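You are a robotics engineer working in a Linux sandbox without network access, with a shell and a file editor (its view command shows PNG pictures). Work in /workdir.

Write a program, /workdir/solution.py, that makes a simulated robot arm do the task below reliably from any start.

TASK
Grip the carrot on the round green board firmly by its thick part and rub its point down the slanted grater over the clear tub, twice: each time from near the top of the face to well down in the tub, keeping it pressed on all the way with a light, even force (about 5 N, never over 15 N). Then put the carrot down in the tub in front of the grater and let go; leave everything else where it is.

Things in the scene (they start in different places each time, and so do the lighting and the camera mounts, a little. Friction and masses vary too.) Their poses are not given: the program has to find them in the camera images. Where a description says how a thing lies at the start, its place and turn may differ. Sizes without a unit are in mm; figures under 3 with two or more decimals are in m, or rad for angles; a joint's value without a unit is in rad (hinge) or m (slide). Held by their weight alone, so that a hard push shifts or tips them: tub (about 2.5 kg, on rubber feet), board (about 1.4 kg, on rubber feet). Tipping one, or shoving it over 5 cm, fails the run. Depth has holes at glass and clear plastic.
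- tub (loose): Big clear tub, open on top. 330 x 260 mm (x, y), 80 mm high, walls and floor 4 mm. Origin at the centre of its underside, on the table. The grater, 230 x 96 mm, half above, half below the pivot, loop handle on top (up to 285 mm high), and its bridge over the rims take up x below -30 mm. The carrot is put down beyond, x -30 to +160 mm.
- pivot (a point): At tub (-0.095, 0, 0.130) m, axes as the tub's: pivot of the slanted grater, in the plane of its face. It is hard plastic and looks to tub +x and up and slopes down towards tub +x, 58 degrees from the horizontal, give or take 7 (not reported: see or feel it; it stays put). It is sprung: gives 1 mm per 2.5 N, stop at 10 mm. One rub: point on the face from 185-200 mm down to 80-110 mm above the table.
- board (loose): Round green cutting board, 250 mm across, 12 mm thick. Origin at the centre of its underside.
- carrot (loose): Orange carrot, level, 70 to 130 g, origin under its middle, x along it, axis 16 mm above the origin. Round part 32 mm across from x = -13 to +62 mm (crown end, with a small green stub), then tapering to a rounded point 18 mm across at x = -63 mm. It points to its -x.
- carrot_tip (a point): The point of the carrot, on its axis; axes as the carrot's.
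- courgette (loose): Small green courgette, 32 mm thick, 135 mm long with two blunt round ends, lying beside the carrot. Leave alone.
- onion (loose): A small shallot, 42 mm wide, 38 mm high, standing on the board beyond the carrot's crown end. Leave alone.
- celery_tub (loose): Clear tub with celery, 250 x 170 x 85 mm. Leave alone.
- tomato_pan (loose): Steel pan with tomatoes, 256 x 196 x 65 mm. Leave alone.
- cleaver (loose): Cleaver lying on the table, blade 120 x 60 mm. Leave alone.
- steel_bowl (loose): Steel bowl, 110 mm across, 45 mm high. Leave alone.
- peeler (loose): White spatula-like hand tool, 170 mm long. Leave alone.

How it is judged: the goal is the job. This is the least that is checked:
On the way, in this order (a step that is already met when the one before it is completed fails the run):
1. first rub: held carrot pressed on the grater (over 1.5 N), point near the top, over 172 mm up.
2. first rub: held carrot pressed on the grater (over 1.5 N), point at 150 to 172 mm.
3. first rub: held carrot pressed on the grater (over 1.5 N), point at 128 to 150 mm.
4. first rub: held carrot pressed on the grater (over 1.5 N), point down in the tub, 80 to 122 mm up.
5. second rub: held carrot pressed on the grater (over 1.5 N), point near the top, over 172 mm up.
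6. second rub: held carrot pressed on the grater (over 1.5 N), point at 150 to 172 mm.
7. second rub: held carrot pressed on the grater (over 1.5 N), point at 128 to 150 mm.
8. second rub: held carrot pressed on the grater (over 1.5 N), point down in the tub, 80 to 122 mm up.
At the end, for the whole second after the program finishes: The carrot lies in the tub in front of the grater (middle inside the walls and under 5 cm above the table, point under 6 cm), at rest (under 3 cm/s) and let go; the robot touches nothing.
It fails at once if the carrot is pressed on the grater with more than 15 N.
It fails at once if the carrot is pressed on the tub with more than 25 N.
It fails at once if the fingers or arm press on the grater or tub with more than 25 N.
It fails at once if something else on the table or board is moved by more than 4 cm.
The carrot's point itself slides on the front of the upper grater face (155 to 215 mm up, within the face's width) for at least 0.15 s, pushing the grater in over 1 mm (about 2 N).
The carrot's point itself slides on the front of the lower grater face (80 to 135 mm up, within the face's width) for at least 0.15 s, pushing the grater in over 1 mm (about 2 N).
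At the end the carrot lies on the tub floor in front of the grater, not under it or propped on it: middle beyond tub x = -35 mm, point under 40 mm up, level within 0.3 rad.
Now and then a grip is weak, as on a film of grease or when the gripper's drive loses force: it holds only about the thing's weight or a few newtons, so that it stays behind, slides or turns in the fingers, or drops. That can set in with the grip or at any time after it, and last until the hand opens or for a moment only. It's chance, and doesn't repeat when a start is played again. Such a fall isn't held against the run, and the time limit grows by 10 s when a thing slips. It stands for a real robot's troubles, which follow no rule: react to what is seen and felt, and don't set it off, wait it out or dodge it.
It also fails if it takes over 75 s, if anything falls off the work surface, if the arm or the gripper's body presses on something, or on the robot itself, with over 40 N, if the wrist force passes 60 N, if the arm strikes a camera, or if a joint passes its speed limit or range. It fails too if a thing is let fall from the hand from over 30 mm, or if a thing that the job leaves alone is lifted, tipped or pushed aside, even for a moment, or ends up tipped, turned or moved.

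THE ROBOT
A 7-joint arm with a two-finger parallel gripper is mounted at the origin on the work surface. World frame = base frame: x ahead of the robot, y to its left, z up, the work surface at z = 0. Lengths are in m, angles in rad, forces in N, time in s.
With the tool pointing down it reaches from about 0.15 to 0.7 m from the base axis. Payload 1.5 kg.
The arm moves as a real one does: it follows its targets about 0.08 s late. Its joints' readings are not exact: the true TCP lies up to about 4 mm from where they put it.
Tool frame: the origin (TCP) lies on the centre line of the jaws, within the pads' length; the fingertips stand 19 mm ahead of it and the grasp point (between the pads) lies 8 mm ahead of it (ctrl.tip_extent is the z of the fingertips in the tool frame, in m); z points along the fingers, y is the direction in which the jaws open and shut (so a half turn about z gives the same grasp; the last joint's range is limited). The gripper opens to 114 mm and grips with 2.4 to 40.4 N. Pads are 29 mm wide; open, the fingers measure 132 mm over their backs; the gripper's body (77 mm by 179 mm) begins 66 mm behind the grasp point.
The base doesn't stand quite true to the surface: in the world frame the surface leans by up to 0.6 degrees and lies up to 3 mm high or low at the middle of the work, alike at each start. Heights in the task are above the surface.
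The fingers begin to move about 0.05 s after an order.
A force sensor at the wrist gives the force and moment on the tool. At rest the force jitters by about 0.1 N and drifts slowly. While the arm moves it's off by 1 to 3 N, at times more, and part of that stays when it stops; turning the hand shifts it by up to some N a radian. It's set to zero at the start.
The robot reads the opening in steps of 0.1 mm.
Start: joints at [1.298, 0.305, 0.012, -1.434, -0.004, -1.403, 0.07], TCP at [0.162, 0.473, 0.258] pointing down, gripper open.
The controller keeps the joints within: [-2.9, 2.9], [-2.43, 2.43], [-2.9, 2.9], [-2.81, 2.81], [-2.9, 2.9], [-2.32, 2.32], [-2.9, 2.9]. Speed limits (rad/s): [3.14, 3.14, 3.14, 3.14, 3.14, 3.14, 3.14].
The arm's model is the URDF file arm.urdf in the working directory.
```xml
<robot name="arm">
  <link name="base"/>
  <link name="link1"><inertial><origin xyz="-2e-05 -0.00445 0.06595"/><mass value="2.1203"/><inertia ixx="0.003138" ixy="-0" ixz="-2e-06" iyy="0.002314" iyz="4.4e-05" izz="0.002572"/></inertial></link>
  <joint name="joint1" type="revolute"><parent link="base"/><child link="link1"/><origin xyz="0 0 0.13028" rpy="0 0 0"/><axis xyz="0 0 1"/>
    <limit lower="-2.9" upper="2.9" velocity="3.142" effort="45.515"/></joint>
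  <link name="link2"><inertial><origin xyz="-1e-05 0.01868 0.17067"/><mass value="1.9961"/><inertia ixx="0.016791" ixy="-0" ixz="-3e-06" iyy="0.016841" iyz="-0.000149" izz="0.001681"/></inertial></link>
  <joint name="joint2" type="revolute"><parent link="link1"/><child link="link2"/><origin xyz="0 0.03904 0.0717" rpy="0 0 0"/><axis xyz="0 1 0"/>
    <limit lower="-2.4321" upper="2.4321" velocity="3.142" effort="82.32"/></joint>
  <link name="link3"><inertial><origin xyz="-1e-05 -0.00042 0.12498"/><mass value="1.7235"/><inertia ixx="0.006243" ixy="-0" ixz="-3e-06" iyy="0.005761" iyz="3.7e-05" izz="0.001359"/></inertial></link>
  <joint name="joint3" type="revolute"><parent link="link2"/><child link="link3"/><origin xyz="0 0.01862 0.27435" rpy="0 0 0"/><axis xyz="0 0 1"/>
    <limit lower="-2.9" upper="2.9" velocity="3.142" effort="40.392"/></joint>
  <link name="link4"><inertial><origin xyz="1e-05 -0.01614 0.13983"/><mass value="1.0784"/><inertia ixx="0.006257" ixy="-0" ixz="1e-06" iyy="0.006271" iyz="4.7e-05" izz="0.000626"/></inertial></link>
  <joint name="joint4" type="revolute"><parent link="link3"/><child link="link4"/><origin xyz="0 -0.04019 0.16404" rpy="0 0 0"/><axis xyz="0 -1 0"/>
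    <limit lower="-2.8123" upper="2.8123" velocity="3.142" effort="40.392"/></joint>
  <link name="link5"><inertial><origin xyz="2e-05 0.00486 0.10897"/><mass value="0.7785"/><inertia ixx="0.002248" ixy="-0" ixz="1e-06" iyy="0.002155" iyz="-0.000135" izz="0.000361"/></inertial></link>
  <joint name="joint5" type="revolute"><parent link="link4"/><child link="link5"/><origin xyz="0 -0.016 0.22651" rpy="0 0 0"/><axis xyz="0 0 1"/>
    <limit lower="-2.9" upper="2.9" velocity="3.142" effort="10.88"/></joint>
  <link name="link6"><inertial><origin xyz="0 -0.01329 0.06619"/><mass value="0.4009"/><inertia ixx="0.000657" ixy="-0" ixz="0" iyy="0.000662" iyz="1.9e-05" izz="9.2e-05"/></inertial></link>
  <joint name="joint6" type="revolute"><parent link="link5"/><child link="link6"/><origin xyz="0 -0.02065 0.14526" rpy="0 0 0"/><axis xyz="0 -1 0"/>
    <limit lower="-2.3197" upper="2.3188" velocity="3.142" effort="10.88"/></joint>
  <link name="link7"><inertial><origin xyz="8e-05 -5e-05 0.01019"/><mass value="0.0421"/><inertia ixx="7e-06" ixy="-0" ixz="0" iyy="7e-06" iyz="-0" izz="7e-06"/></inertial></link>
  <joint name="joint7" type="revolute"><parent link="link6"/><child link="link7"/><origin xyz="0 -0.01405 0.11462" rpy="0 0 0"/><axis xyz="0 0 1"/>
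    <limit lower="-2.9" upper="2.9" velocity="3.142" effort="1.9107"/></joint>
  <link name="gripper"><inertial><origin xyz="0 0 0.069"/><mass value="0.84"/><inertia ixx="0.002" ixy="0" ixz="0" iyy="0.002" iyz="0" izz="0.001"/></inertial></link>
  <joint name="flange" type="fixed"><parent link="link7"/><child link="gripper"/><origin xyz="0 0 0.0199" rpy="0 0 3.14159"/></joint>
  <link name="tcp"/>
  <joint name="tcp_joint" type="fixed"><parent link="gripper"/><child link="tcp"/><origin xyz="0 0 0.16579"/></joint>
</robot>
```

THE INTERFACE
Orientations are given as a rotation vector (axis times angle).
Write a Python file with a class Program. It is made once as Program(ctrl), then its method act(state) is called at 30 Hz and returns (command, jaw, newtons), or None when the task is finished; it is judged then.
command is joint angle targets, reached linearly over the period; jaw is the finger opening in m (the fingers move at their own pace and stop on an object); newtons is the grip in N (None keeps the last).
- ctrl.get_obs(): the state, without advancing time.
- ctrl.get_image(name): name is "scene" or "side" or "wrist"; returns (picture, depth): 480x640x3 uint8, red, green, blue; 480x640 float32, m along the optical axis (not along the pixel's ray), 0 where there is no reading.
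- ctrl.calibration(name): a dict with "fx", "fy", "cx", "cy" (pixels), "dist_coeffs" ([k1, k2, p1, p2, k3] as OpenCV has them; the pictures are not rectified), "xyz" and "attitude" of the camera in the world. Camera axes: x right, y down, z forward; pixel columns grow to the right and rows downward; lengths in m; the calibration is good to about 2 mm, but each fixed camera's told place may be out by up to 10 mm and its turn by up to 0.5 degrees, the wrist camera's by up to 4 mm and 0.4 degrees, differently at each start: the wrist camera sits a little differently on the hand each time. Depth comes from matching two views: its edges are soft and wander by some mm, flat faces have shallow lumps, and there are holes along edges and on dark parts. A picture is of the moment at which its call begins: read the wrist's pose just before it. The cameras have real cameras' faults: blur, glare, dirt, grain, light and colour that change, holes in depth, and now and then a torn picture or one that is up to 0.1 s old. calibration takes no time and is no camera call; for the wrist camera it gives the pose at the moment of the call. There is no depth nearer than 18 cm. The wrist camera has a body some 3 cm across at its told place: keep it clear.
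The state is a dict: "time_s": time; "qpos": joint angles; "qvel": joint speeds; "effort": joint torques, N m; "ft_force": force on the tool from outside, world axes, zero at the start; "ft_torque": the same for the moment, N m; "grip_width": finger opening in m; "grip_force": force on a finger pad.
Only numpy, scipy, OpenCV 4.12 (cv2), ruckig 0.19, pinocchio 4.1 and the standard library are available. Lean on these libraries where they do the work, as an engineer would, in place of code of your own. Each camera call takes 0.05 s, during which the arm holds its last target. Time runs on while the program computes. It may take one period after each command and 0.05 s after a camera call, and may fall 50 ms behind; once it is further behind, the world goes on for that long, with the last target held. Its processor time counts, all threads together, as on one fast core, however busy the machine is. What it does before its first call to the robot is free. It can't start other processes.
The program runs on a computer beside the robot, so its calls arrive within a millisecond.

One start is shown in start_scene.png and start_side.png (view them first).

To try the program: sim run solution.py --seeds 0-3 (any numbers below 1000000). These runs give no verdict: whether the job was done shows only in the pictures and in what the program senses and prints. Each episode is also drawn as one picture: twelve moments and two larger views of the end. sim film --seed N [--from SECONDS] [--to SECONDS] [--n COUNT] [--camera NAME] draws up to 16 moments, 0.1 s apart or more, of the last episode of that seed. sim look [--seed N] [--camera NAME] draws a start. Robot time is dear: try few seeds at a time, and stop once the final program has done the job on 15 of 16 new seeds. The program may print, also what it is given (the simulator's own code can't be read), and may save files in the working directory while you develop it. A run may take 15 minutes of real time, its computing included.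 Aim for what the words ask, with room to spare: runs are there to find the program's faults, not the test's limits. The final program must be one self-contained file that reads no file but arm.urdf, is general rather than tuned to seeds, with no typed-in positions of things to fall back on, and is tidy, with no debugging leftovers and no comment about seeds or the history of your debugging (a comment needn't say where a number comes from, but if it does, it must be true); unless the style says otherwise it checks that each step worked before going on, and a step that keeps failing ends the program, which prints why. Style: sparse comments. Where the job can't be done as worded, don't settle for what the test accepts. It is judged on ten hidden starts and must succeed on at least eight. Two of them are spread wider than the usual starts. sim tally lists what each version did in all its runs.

View /workdir/start_scene.png

View /workdir/start_side.png

```bash
cd /workdir; ls -la; sim --help; cat arm.urdf | head -50; nproc; python3 -c "import matplotlib; print(matplotlib.__version__)"
```

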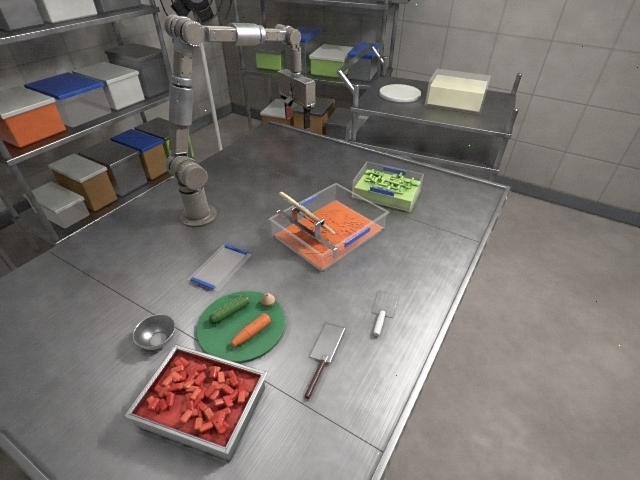

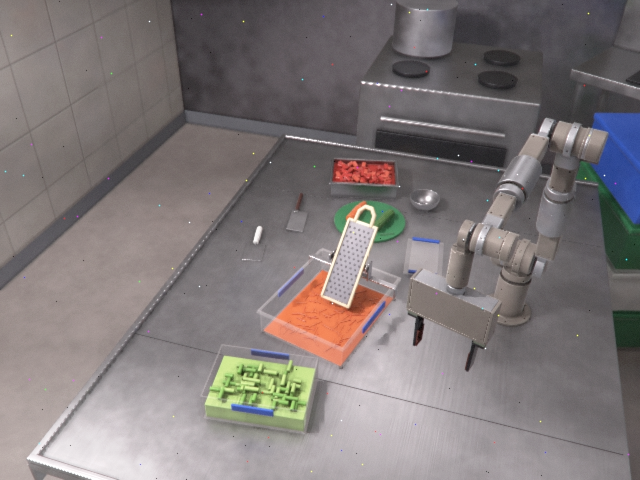

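```text
total 900
drwxr-xr-x  3 agent agent   4096 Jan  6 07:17 .
drwxr-xr-x 23 root  root    4096 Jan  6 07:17 ..
-rw-r--r--  1 agent agent   3461 Jan  1  1970 arm.urdf
drwxr-xr-x  2 agent agent   4096 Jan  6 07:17 pics
-rw-r--r--  1 agent agent 466913 Jan  1  1970 start_scene.png
-rw-r--r--  1 agent agent 438114 Jan  1  1970 start_side.png
usage: sim [-h] {run,look,film,tally} ...

positional arguments:
  {run,look,film,tally}

options:
  -h, --help            show this help message and exit
<robot name="arm">
  <link name="base"/>
  <link name="link1"><inertial><origin xyz="-2e-05 -0.00445 0.06595"/><mass value="2.1203"/><inertia ixx="0.003138" ixy="-0" ixz="-2e-06" iyy="0.002314" iyz="4.4e-05" izz="0.002572"/></inertial></link>
  <joint name="joint1" type="revolute"><parent link="base"/><child link="link1"/><origin xyz="0 0 0.13028" rpy="0 0 0"/><axis xyz="0 0 1"/>
    <limit lower="-2.9" upper="2.9" velocity="3.142" effort="45.515"/></joint>
  <link name="link2"><inertial><origin xyz="-1e-05 0.01868 0.17067"/><mass value="1.9961"/><inertia ixx="0.016791" ixy="-0" ixz="-3e-06" iyy="0.016841" iyz="-0.000149" izz="0.001681"/></inertial></link>
  <joint name="joint2" type="revolute"><parent link="link1"/><child link="link2"/><origin xyz="0 0.03904 0.0717" rpy="0 0 0"/><axis xyz="0 1 0"/>
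    <limit lower="-2.4321" upper="2.4321" velocity="3.142" effort="82.32"/></joint>
  <link name="link3"><inertial><origin xyz="-1e-05 -0.00042 0.12498"/><mass value="1.7235"/><inertia ixx="0.006243" ixy="-0" ixz="-3e-06" iyy="0.005761" iyz="3.7e-05" izz="0.001359"/></inertial></link>
  <joint name="joint3" type="revolute"><parent link="link2"/><child link="link3"/><origin xyz="0 0.01862 0.27435" rpy="0 0 0"/><axis xyz="0 0 1"/>
    <limit lower="-2.9" upper="2.9" velocity="3.142" effort="40.392"/></joint>
  <link name="link4"><inertial><origin xyz="1e-05 -0.01614 0.13983"/><mass value="1.0784"/><inertia ixx="0.006257" ixy="-0" ixz="1e-06" iyy="0.006271" iyz="4.7e-05" izz="0.000626"/></inertial></link>
  <joint name="joint4" type="revolute"><parent link="link3"/><child link="link4"/><origin xyz="0 -0.04019 0.16404" rpy="0 0 0"/><axis xyz="0 -1 0"/>
    <limit lower="-2.8123" upper="2.8123" velocity="3.142" effort="40.392"/></joint>
  <link name="link5"><inertial><origin xyz="2e-05 0.00486 0.10897"/><mass value="0.7785"/><inertia ixx="0.002248" ixy="-0" ixz="1e-06" iyy="0.002155" iyz="-0.000135" izz="0.000361"/></inertial></link>
  <joint name="joint5" type="revolute"><parent link="link4"/><child link="link5"/><origin xyz="0 -0.016 0.22651" rpy="0 0 0"/><axis xyz="0 0 1"/>
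    <limit lower="-2.9" upper="2.9" velocity="3.142" effort="10.88"/></joint>
  <link name="link6"><inertial><origin xyz="0 -0.01329 0.06619"/><mass value="0.4009"/><inertia ixx="0.000657" ixy="-0" ixz="0" iyy="0.000662" iyz="1.9e-05" izz="9.2e-05"/></inertial></link>
  <joint name="joint6" type="revolute"><parent link="link5"/><child link="link6"/><origin xyz="0 -0.02065 0.14526" rpy="0 0 0"/><axis xyz="0 -1 0"/>
    <limit lower="-2.3197" upper="2.3188" velocity="3.142" effort="10.88"/></joint>
  <link name="link7"><inertial><origin xyz="8e-05 -5e-05 0.01019"/><mass value="0.0421"/><inertia ixx="7e-06" ixy="-0" ixz="0" iyy="7e-06" iyz="-0" izz="7e-06"/></inertial></link>
  <joint name="joint7" type="revolute"><parent link="link6"/><child link="link7"/><origin xyz="0 -0.01405 0.11462" rpy="0 0 0"/><axis xyz="0 0 1"/>
    <limit lower="-2.9" upper="2.9" velocity="3.142" effort="1.9107"/></joint>
  <link name="gripper"><inertial><origin xyz="0 0 0.069"/><mass value="0.84"/><inertia ixx="0.002" ixy="0" ixz="0" iyy="0.002" iyz="0" izz="0.001"/></inertial></link>
  <joint name="flange" type="fixed"><parent link="link7"/><child link="gripper"/><origin xyz="0 0 0.0199" rpy="0 0 3.14159"/></joint>
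  <link name="tcp"/>
  <joint name="tcp_joint" type="fixed"><parent link="gripper"/><child link="tcp"/><origin xyz="0 0 0.16579"/></joint>
</robot>4
Traceback (most recent call last):
  File "<string>", line 1, in <module>
    import matplotlib; print(matplotlib.__version__)
    ^^^^^^^^^^^^^^^^^
ModuleNotFoundError: No module named 'matplotlib'
```

```bash
cd /workdir; for c in run look film tally; do sim $c --help; done; ls pics; for s in 1 2 3; do sim look --seed $s; done; ls pics
```

```text
usage: sim run [-h] [--seeds SEEDS] [--film] program

positional arguments:
  program

options:
  -h, --help     show this help message and exit
  --seeds SEEDS
  --film
usage: sim look [-h] [--seed SEED] [--camera CAMERA]

options:
  -h, --help       show this help message and exit
  --seed SEED
  --camera CAMERA
usage: sim film [-h] [--seed SEED] [--from START] [--to STOP] [--n N]
                [--camera CAMERA]

options:
  -h, --help       show this help message and exit
  --seed SEED
  --from START
  --to STOP
  --n N
  --camera CAMERA
usage: sim tally [-h] [program]

positional arguments:
  program

options:
  -h, --help  show this help message and exit
picture: /workdir/pics/look_1.png
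picture: /workdir/pics/look_2.png
picture: /workdir/pics/look_3.png
look_1.png
look_2.png
look_3.png
```

View /workdir/pics/look_1.png

View /workdir/pics/look_2.png

View /workdir/pics/look_3.png

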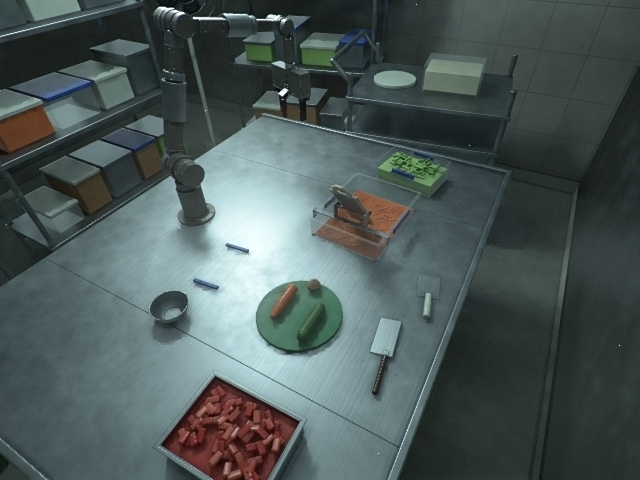

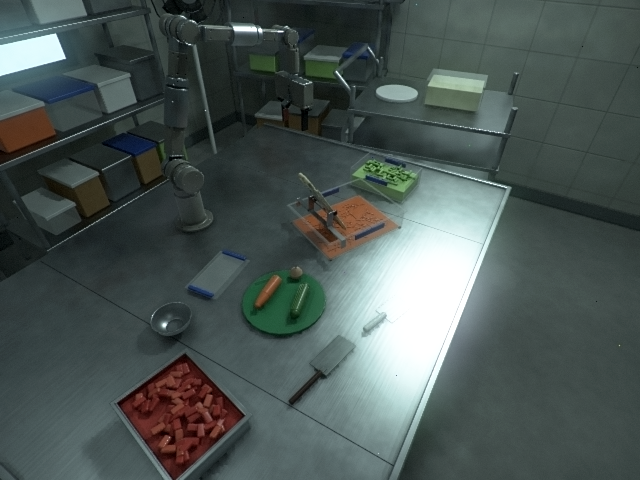

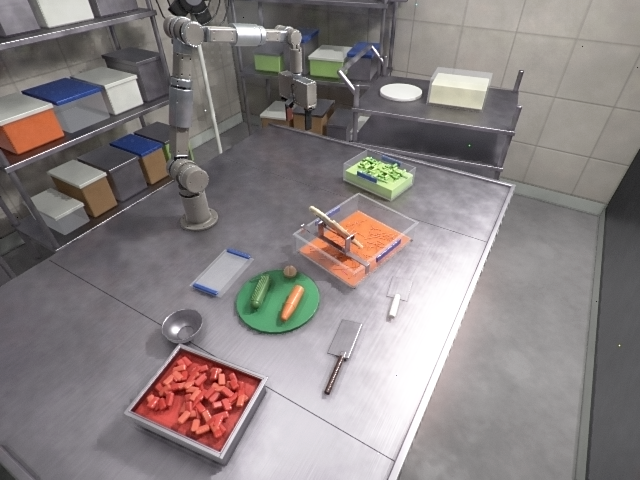

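```bash
cd /workdir; mkdir -p dev data; cat > dev/cap0.py <<'E'
import pickle, numpy as np
class Program:
    def __init__(s, ctrl): s.c=ctrl
    def act(s, st):
        d={'st':st}
        for n in ('scene','side','wrist'):
            d[n]=(s.c.calibration(n),)+tuple(s.c.get_image(n)); print(n,d[n][0])
        print(st, s.c.tip_extent, [a for a in dir(s.c) if a[0]!='_'])
        pickle.dump(d,open('data/cap0.pkl','wb'))
        return None
E
sim run dev/cap0.py --seeds 1
```

```text
seed 1: ran (1.45 s)
  peaks (forces smoothed over 0.04 s; joint_speed as a share of its limit): {'wrist_N': 0.1, 'joint_speed': 0.0}
  printed:
    scene {'fx': 387.76, 'fy': 387.22, 'cx': 327.84, 'cy': 244.24, 'dist_coeffs': array([0., 0., 0., 0., 0.]), 'xyz': array([ 1.01847363, -0.78010887,  0.89548771]), 'attitude': array([-2.24955102, -0.5726355 ,  0.27073366])}
    side {'fx': 609.3, 'fy': 609.3, 'cx': 317.0, 'cy': 249.9, 'dist_coeffs': array([0.0073, 0.    , 0.    , 0.    , 0.    ]), 'xyz': array([0.16956364, 1.40484392, 1.20044613]), 'attitude': array([-0.35381905,  2.69103712, -1.33798771])}
    wrist {'fx': 231.91037891268533, 'fy': 231.9499176276771, 'cx': 326.36392092257, 'cy': 240.67825370675453, 'dist_coeffs': array([0., 0., 0., 0., 0.]), 'xyz': array([0.20411094, 0.540263  , 0.3993828 ]), 'attitude': array([ 2.82018286, -0.46243823, -0.07582429])}
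    {'time_s': 0.0, 'qpos': array([ 1.29983359e+00,  3.04919724e-01,  1.45295844e-02, -1.43876795e+00,
            1.23144314e-03, -1.40269983e+00,  6.90157950e-02]), 'qvel': array([ 0.00167478, -0.00073929,  0.0012818 ,  0.00133167,  0.00696495,
            0.00060509,  0.00296217]), 'effort': array([-7.01490406e-02, -1.99407772e+01, -6.33754554e-01,  8.29160982e+00,
           -4.30523105e-01, -3.42942202e-01,  1.00945134e-02]), 'ft_force': array([0., 0., 0.]), 'ft_torque': array([ 0.00244789, -0.00560067,  0.00165701]), 'grip_force': 0.0, 'grip_width': 0.11429399999999999} 0.019 ['PlanningError', 'calibration', 'get_image', 'get_obs', 'tip_extent']
1 run
```

```bash
cd /workdir; cat > dev/v0.py <<'E'
import pickle,numpy as np,cv2,pinocchio as pin
np.set_printoptions(precision=4,suppress=True)
d=pickle.load(open('data/cap0.pkl','rb'))
m=pin.buildModelFromUrdf('arm.urdf');D=m.createData();f=m.getFrameId('tcp')
pin.framesForwardKinematics(m,D,d['st']['qpos']);T=D.oMf[f];print(T)
c=d['wrist'][0];C=pin.SE3(pin.exp3(c['attitude']),c['xyz']);print(T.inverse()*C)
rows=[]
for n in('scene','side','wrist'):
    c,im,z=d[n]
    v=cv2.applyColorMap(np.clip(z/(2.2 if n!='wrist' else .8)*255,0,255).astype('u1'),cv2.COLORMAP_TURBO);v[z==0]=0
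    rows.append(np.hstack([im[...,::-1],v]))
cv2.imwrite('pics/a.png',np.vstack(rows))
E
python3 dev/v0.py
```

View /workdir/pics/a.png

```text
  R =
   0.320538    0.947213 -0.00660413
   0.947222   -0.320563 -0.00319004
-0.00513868 -0.00523305   -0.999973
  p = 0.158442 0.472429 0.255463

  R =
 0.000384805    -0.960378    -0.278702
    0.999999  0.000627514 -0.000781644
 0.000925563    -0.278702     0.960377
  p = 0.0781524 0.0207598 -0.144434
```

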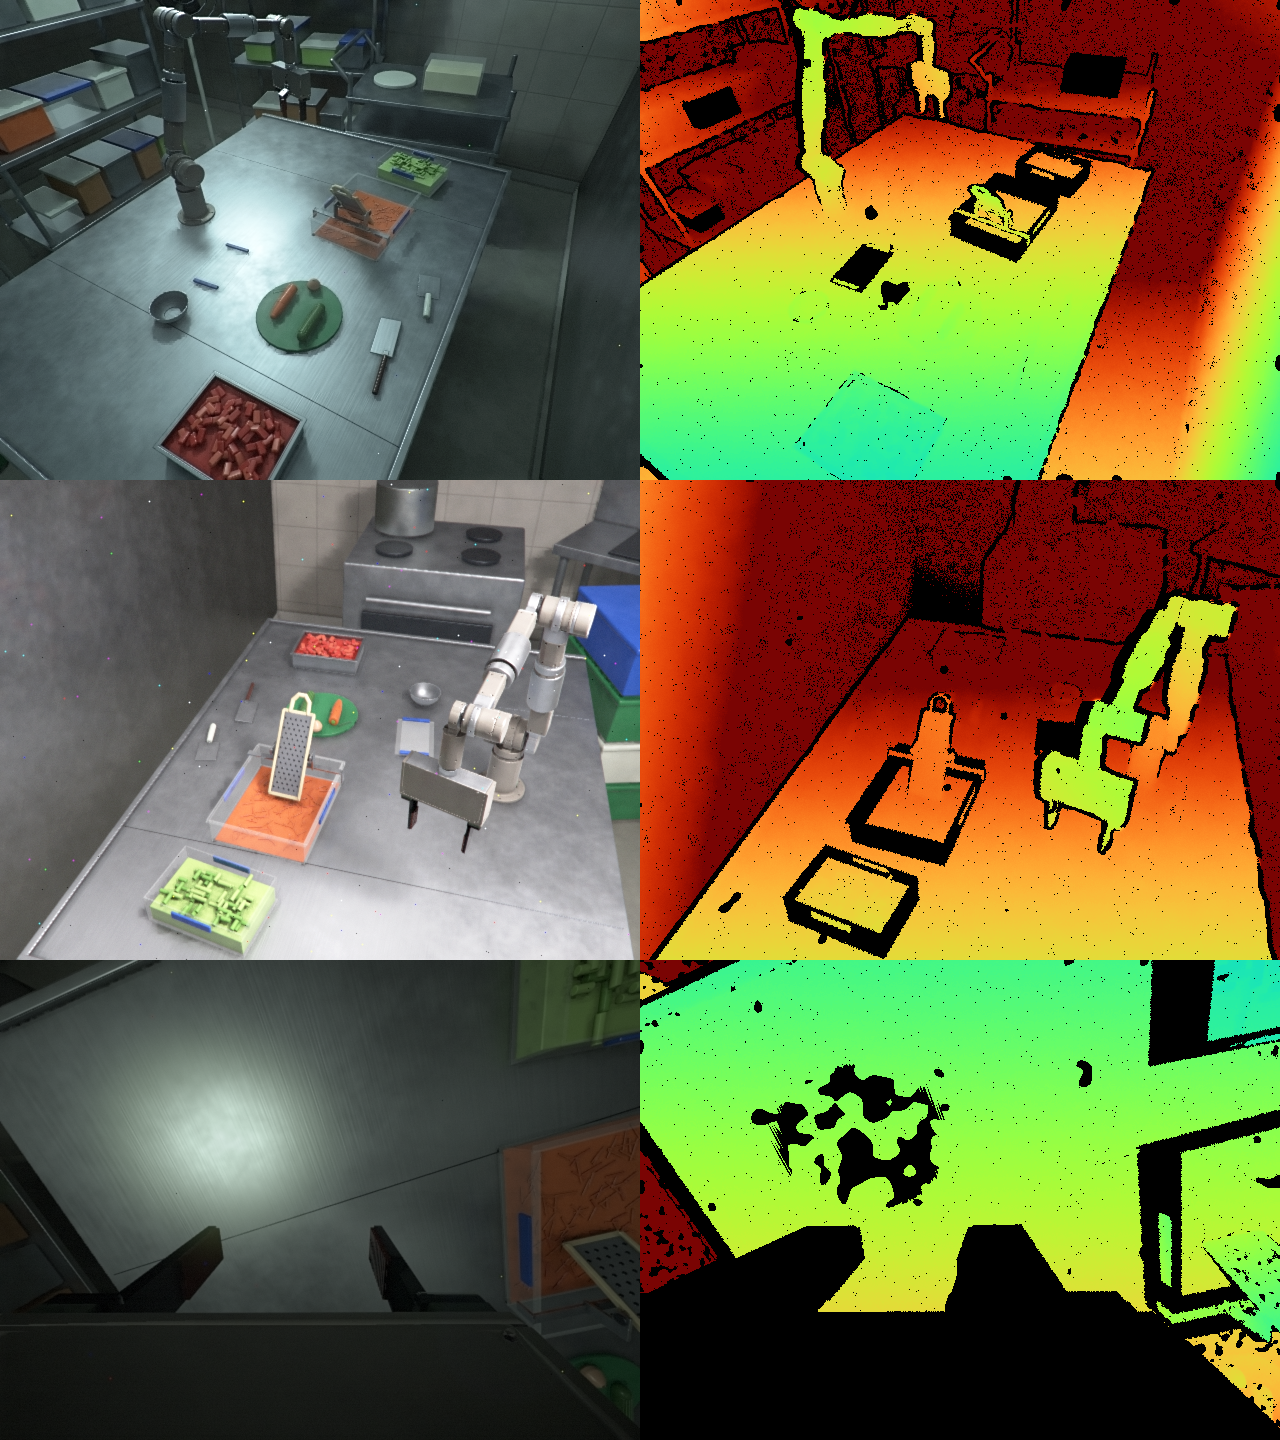

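```bash
cd /workdir; cat > dev/u.py <<'E'
import pickle,numpy as np,cv2,pinocchio as pin
np.set_printoptions(precision=4,suppress=True,linewidth=160)
def cloud(c,z):
    u,v=np.meshgrid(np.arange(640),np.arange(480))
    r=np.dstack([(u-c['cx'])/c['fx'],(v-c['cy'])/c['fy'],np.ones_like(z)])
    return (r*z[...,None])@pin.exp3(c['attitude']).T+c['xyz']
def top(c,im,z,x0=-.1,x1=.9,y0=-.7,y1=.7,s=500,zm=.3):
    P=cloud(c,z)[z>0];C=im[z>0][:,::-1];o=np.argsort(P[:,2]);P=P[o];C=C[o]
    k=(P[:,0]>x0)&(P[:,0]<x1)&(P[:,1]>y0)&(P[:,1]<y1)&(P[:,2]>-.05);P=P[k];C=C[k]
    H=int((y1-y0)*s)+3;W=int((x1-x0)*s)+3
    a=np.zeros((H,W,3),'u1');b=a.copy();i=((y1-P[:,1])*s).astype(int);j=((P[:,0]-x0)*s).astype(int)
    h=cv2.applyColorMap(np.clip((P[:,2]+.01)/zm*255,0,255).astype('u1'),cv2.COLORMAP_TURBO)[:,0]
    for di in(0,1):
        for dj in(0,1): a[i+di,j+dj]=C;b[i+di,j+dj]=h
    return np.hstack([a,b])
E
cat > dev/v1.py <<'E'
from u import *
d=pickle.load(open('data/cap0.pkl','rb'))
cv2.imwrite('pics/a.png',np.vstack([top(*d[n]) for n in('scene','side')]))
E
python3 dev/v1.py
```

View /workdir/pics/a.png

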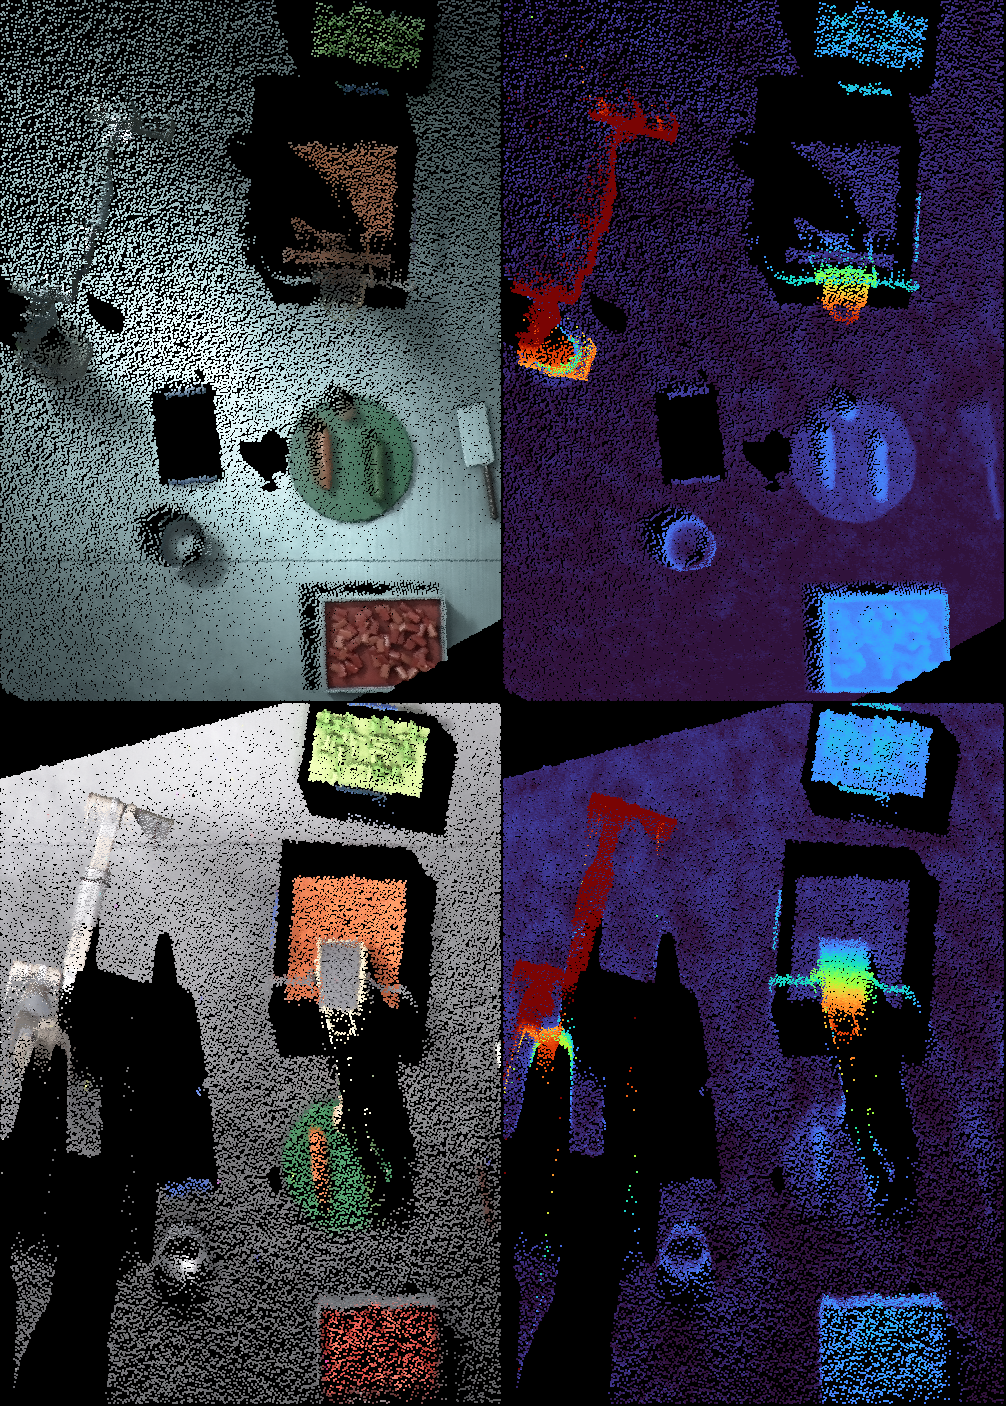

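```bash
cd /workdir; cat > dev/base.py <<'E'
import cv2
import numpy as np
import pinocchio as pin
from scipy.interpolate import CubicSpline
from scipy.optimize import least_squares
from scipy.spatial import cKDTree

cv2.setNumThreads(1)
DT = 1 / 30
UP = np.array([0.0, 0.0, 1.0])
OPEN = 0.114

class Failure(Exception):
    pass

def unit(v):
    return v / np.linalg.norm(v)

def rot(axis, angle):
    return pin.exp3(np.eye(3)[axis] * angle)

def heading(v):
    return np.arctan2(v[1], v[0])

def hand_frame(yaw, pitch=0.0, roll=0.0):
    """Fingers down and tool x along yaw; a positive pitch raises tool x."""
    return rot(2, yaw) @ np.diag([1.0, -1.0, -1.0]) @ rot(0, roll) @ rot(1, pitch)

class Arm:
    def __init__(self):
        self.model = pin.buildModelFromUrdf("arm.urdf")
        self.data = self.model.createData()
        self.tcp = self.model.getFrameId("tcp")
        self.limit = self.model.upperPositionLimit - 0.06

    def fk(self, q):
        pin.framesForwardKinematics(self.model, self.data, q)
        return self.data.oMf[self.tcp].copy()

    def skeleton(self, q):
        tip = self.fk(q).translation
        joints = np.array([m.translation for m in self.data.oMi] + [tip])
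        return np.linspace(joints[:-1], joints[1:], 8).reshape(-1, 3)

    def ik(self, pose, q, steps=30):
        for _ in range(steps):
            now = self.fk(q)
            err = np.r_[pose.translation - now.translation, pin.log3(pose.rotation @ now.rotation.T)]
            if np.abs(err).max() < 2e-5:
                return q
            jac = pin.computeFrameJacobian(self.model, self.data, q, self.tcp, pin.LOCAL_WORLD_ALIGNED)
            jac[:, 2] = 0
            step = jac.T @ np.linalg.solve(jac @ jac.T + 1e-5 * np.eye(6), err)
            q = np.clip(q + step * min(1, 0.4 / np.abs(step).max()), -self.limit, self.limit)
        return None

    def solve(self, pose):
        bearing = heading(pose.translation)
        twist = (bearing - heading(pose.rotation[:, 0]) + np.pi) % (2 * np.pi) - np.pi
        q = self.ik(pose, np.array([bearing, 0.5, 0, -1.4, 0, -1.24, np.clip(twist, -2.8, 2.8)]), 60)
        return q if q is not None and q[3] < -0.3 else None

class View:
    def __init__(self, cal, rgb, depth):
        self.cal, self.rgb, self.depth = cal, rgb, depth
        self.origin = np.asarray(cal["xyz"])
        self.rotation = pin.exp3(np.asarray(cal["attitude"]))
        u, v = np.meshgrid((np.arange(640) - cal["cx"]) / cal["fx"], (np.arange(480) - cal["cy"]) / cal["fy"])
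        self.rays = np.dstack([u, v, np.ones_like(u)]) @ self.rotation.T
        self.xyz = self.origin + self.rays * depth[..., None]
        x, y, z = np.moveaxis(self.xyz, 2, 0)
        self.valid = (depth > 0) & (np.hypot(x, y) < 0.95) & (x > 0) & (z > -0.03)
        colour = cv2.medianBlur(rgb, 3).astype(np.float32) + 4
        table = colour[self.valid & (z < 0.012)][::7]
        colour /= np.median(table / table.sum(1, keepdims=True), 0) * 3
        r, g, b = np.moveaxis(colour, 2, 0)
        self.orange = (r > 1.25 * g) & (r > 1.5 * b)
        self.green = (g > 1.25 * r) & (g > 1.12 * b)

def clusters(points, cell):
    ij = np.floor(points[:, :2] / cell).astype(int); ij -= ij.min(0)
    grid = np.zeros(ij.max(0) + 1, np.uint8); grid[tuple(ij.T)] = 1
    n, labels = cv2.connectedComponents(grid)
    labels = labels[tuple(ij.T)]
    return sorted((points[labels == k] for k in range(1, n)), key=len, reverse=True)

def fit_plane(points, tol, slope):
    rng = np.random.default_rng(0)
    a, b, c = points[rng.integers(len(points), size=(3, 300))]
    n = np.cross(b - a, c - a); n /= np.linalg.norm(n, axis=1, keepdims=True) + 1e-12
    tilt = np.arccos(np.abs(n[:, 2]))
    some = points[:: len(points) // 1000 + 1]
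    score = (np.abs(some @ n.T - (a * n).sum(1)) < tol).sum(0) * (tilt >= slope[0]) * (tilt <= slope[1])
    centre, normal = a[score.argmax()], n[score.argmax()]
    for _ in range(3):
        on = points[np.abs((points - centre) @ normal) < tol]
        centre = on.mean(0)
        normal = np.linalg.eigh(np.cov(on.T))[1][:, 0]
    return centre, normal * np.sign(normal[2]), on
E
cat dev/base.py - > dev/survey.py <<'E'
import pickle,os,time
class Program:
    def __init__(s, ctrl):
        s.c=ctrl; s.arm=Arm(); s.g=s.run(); s.q=None; s.d={'log':[]}
    def act(s, st):
        s.st=st
        if s.q is None: s.q=st['qpos'].copy()
        s.d['log'].append(dict(st,cmd=s.q))
        try: next(s.g)
        except StopIteration:
            pickle.dump(s.d,open('data/sv_%d.pkl'%len([f for f in os.listdir('data') if f[:2]=='sv']),'wb')); return None
        return s.q,OPEN,None
    def look(s,n,key):
        a=(s.c.calibration(n),)+tuple(s.c.get_image(n)); s.d[key]=a; s.d[key+'_q']=s.st['qpos']; return View(*a)
    def go(s,T,dur):
        q1=s.arm.solve(T); q0=s.q; print(q1.round(2))
        for t in np.linspace(0,1,int(dur*30)):
            s.q=q0+(q1-q0)*t**3*(10-15*t+6*t*t); yield
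        for _ in range(12): yield
    def run(s):
        V=[s.look(n,n) for n in('scene','side')]
        sk=cKDTree(s.arm.skeleton(s.q))
        P=np.vstack([v.xyz[v.valid&(v.xyz[...,2]>.13)&(v.xyz[...,2]<.24)] for v in V]); P=P[sk.query(P)[0]>.13]
        O=clusters(np.vstack([v.xyz[v.valid&v.orange&(v.xyz[...,2]<.03)] for v in V]),.01)[0].mean(0)
        P=P[np.linalg.norm((P-O)[:,:2],axis=1)<.3]
        c,n,on=fit_plane(clusters(P,.01)[0],.007,(.8,1.25))
        yaw=heading(n); X=rot(2,yaw)[:,0]; piv=c+X*(c[2]-.13)/np.tan(np.arccos(n[2])); piv[2]=0; tub=piv+.095*X
        B=clusters(np.vstack([v.xyz[v.valid&v.green&(v.xyz[...,2]<.03)] for v in V]),.01)[0]
        b=np.r_[cv2.minEnclosingCircle(B[:,:2].astype('f4'))[0],0]
        print('tub',tub,np.degrees([yaw,np.arccos(n[2])]),'orange',O,'board',b)
        yield from s.go(pin.SE3(hand_frame(yaw,-.2),tub-.01*X+.26*UP),1.6)
        s.look('wrist','g1'); s.look('wrist','g2')
        m=(tub+b)/2; m=unit(m)*(np.linalg.norm(m)-.22)
        yield from s.go(pin.SE3(hand_frame(0),unit(tub)*.33+.3*UP),1.5)
        yield from s.go(pin.SE3(hand_frame(-1.57),unit(b)*.35+.25*UP),1.5)
        yield from s.go(pin.SE3(hand_frame(-1.57),b+.16*UP),1.5)
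        s.look('wrist','b1'); s.look('wrist','b2')
E
sim run dev/survey.py --seeds 0-3
```

```text
seed 0: ran (9.3 s)
  peaks (forces smoothed over 0.04 s; joint_speed as a share of its limit): {'wrist_N': 1.42, 'joint_speed': 0.46}
  printed:
    tub [0.52977585 0.22048265 0.        ] [63.81772702 59.76053252] orange [ 0.54764447  0.23980172 -0.00385498] board [ 0.49579343 -0.12718301  0.        ]
    [ 0.5   0.58  0.   -1.04 -0.12 -1.68 -0.62]
    [ 0.5  -0.09  0.   -1.77 -0.   -1.47  0.5 ]
    [-0.16 -0.03  0.   -1.84 -0.   -1.33  1.41]
    [-0.19  0.4   0.   -1.58 -0.   -1.17  1.38]
seed 1: ran (9.3 s)
  peaks (forces smoothed over 0.04 s; joint_speed as a share of its limit): {'wrist_N': 1.63, 'joint_speed': 0.61}
  printed:
    tub [0.5917272  0.24693055 0.        ] [84.03434331 55.90644388] orange [0.59194771 0.26157218 0.00331183] board [ 0.58215755 -0.22123235  0.        ]
    [ 0.51  0.74  0.   -0.77 -0.17 -1.74 -0.98]
    [ 0.5  -0.09  0.   -1.77 -0.   -1.47  0.5 ]
    [-0.27 -0.03  0.   -1.84 -0.   -1.33  1.3 ]
    [-0.31  0.64  0.   -1.18 -0.   -1.32  1.26]
seed 2: ran (9.3 s)
  peaks (forces smoothed over 0.04 s; joint_speed as a share of its limit): {'wrist_N': 1.42, 'joint_speed': 0.44}
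  printed:
    tub [0.5239898  0.27103529 0.        ] [59.93881807 56.3518252 ] orange [0.51893887 0.28870683 0.0057831 ] board [ 0.5156638  -0.14889048  0.        ]
    [ 0.57  0.63  0.   -0.95 -0.09 -1.74 -0.48]
    [ 0.58 -0.09  0.   -1.77 -0.   -1.47  0.58]
    [-0.19 -0.03  0.   -1.84 -0.   -1.33  1.38]
    [-0.22  0.45  0.   -1.5   0.   -1.19  1.35]
seed 3: ran (9.3 s)
  peaks (forces smoothed over 0.04 s; joint_speed as a share of its limit): {'wrist_N': 1.69, 'joint_speed': 0.54}
  printed:
    tub [0.59238933 0.17277088 0.        ] [74.82014895 54.41716048] orange [0.59042233 0.17739583 0.00776234] board [ 0.49261385 -0.18772119  0.        ]
    [ 0.4   0.67  0.   -0.89 -0.16 -1.7  -0.92]
    [ 0.38 -0.09  0.   -1.77 -0.   -1.47  0.38]
    [-0.27 -0.03  0.   -1.84 -0.   -1.33  1.3 ]
    [-0.3   0.43  0.   -1.53  0.   -1.18  1.27]
seed 0 drawn, picture: /workdir/pics/film_5_0.png
seed 1 drawn, picture: /workdir/pics/film_5_1.png
seed 2 drawn, picture: /workdir/pics/film_5_2.png
seed 3 drawn, picture: /workdir/pics/film_5_3.png
4 run
```

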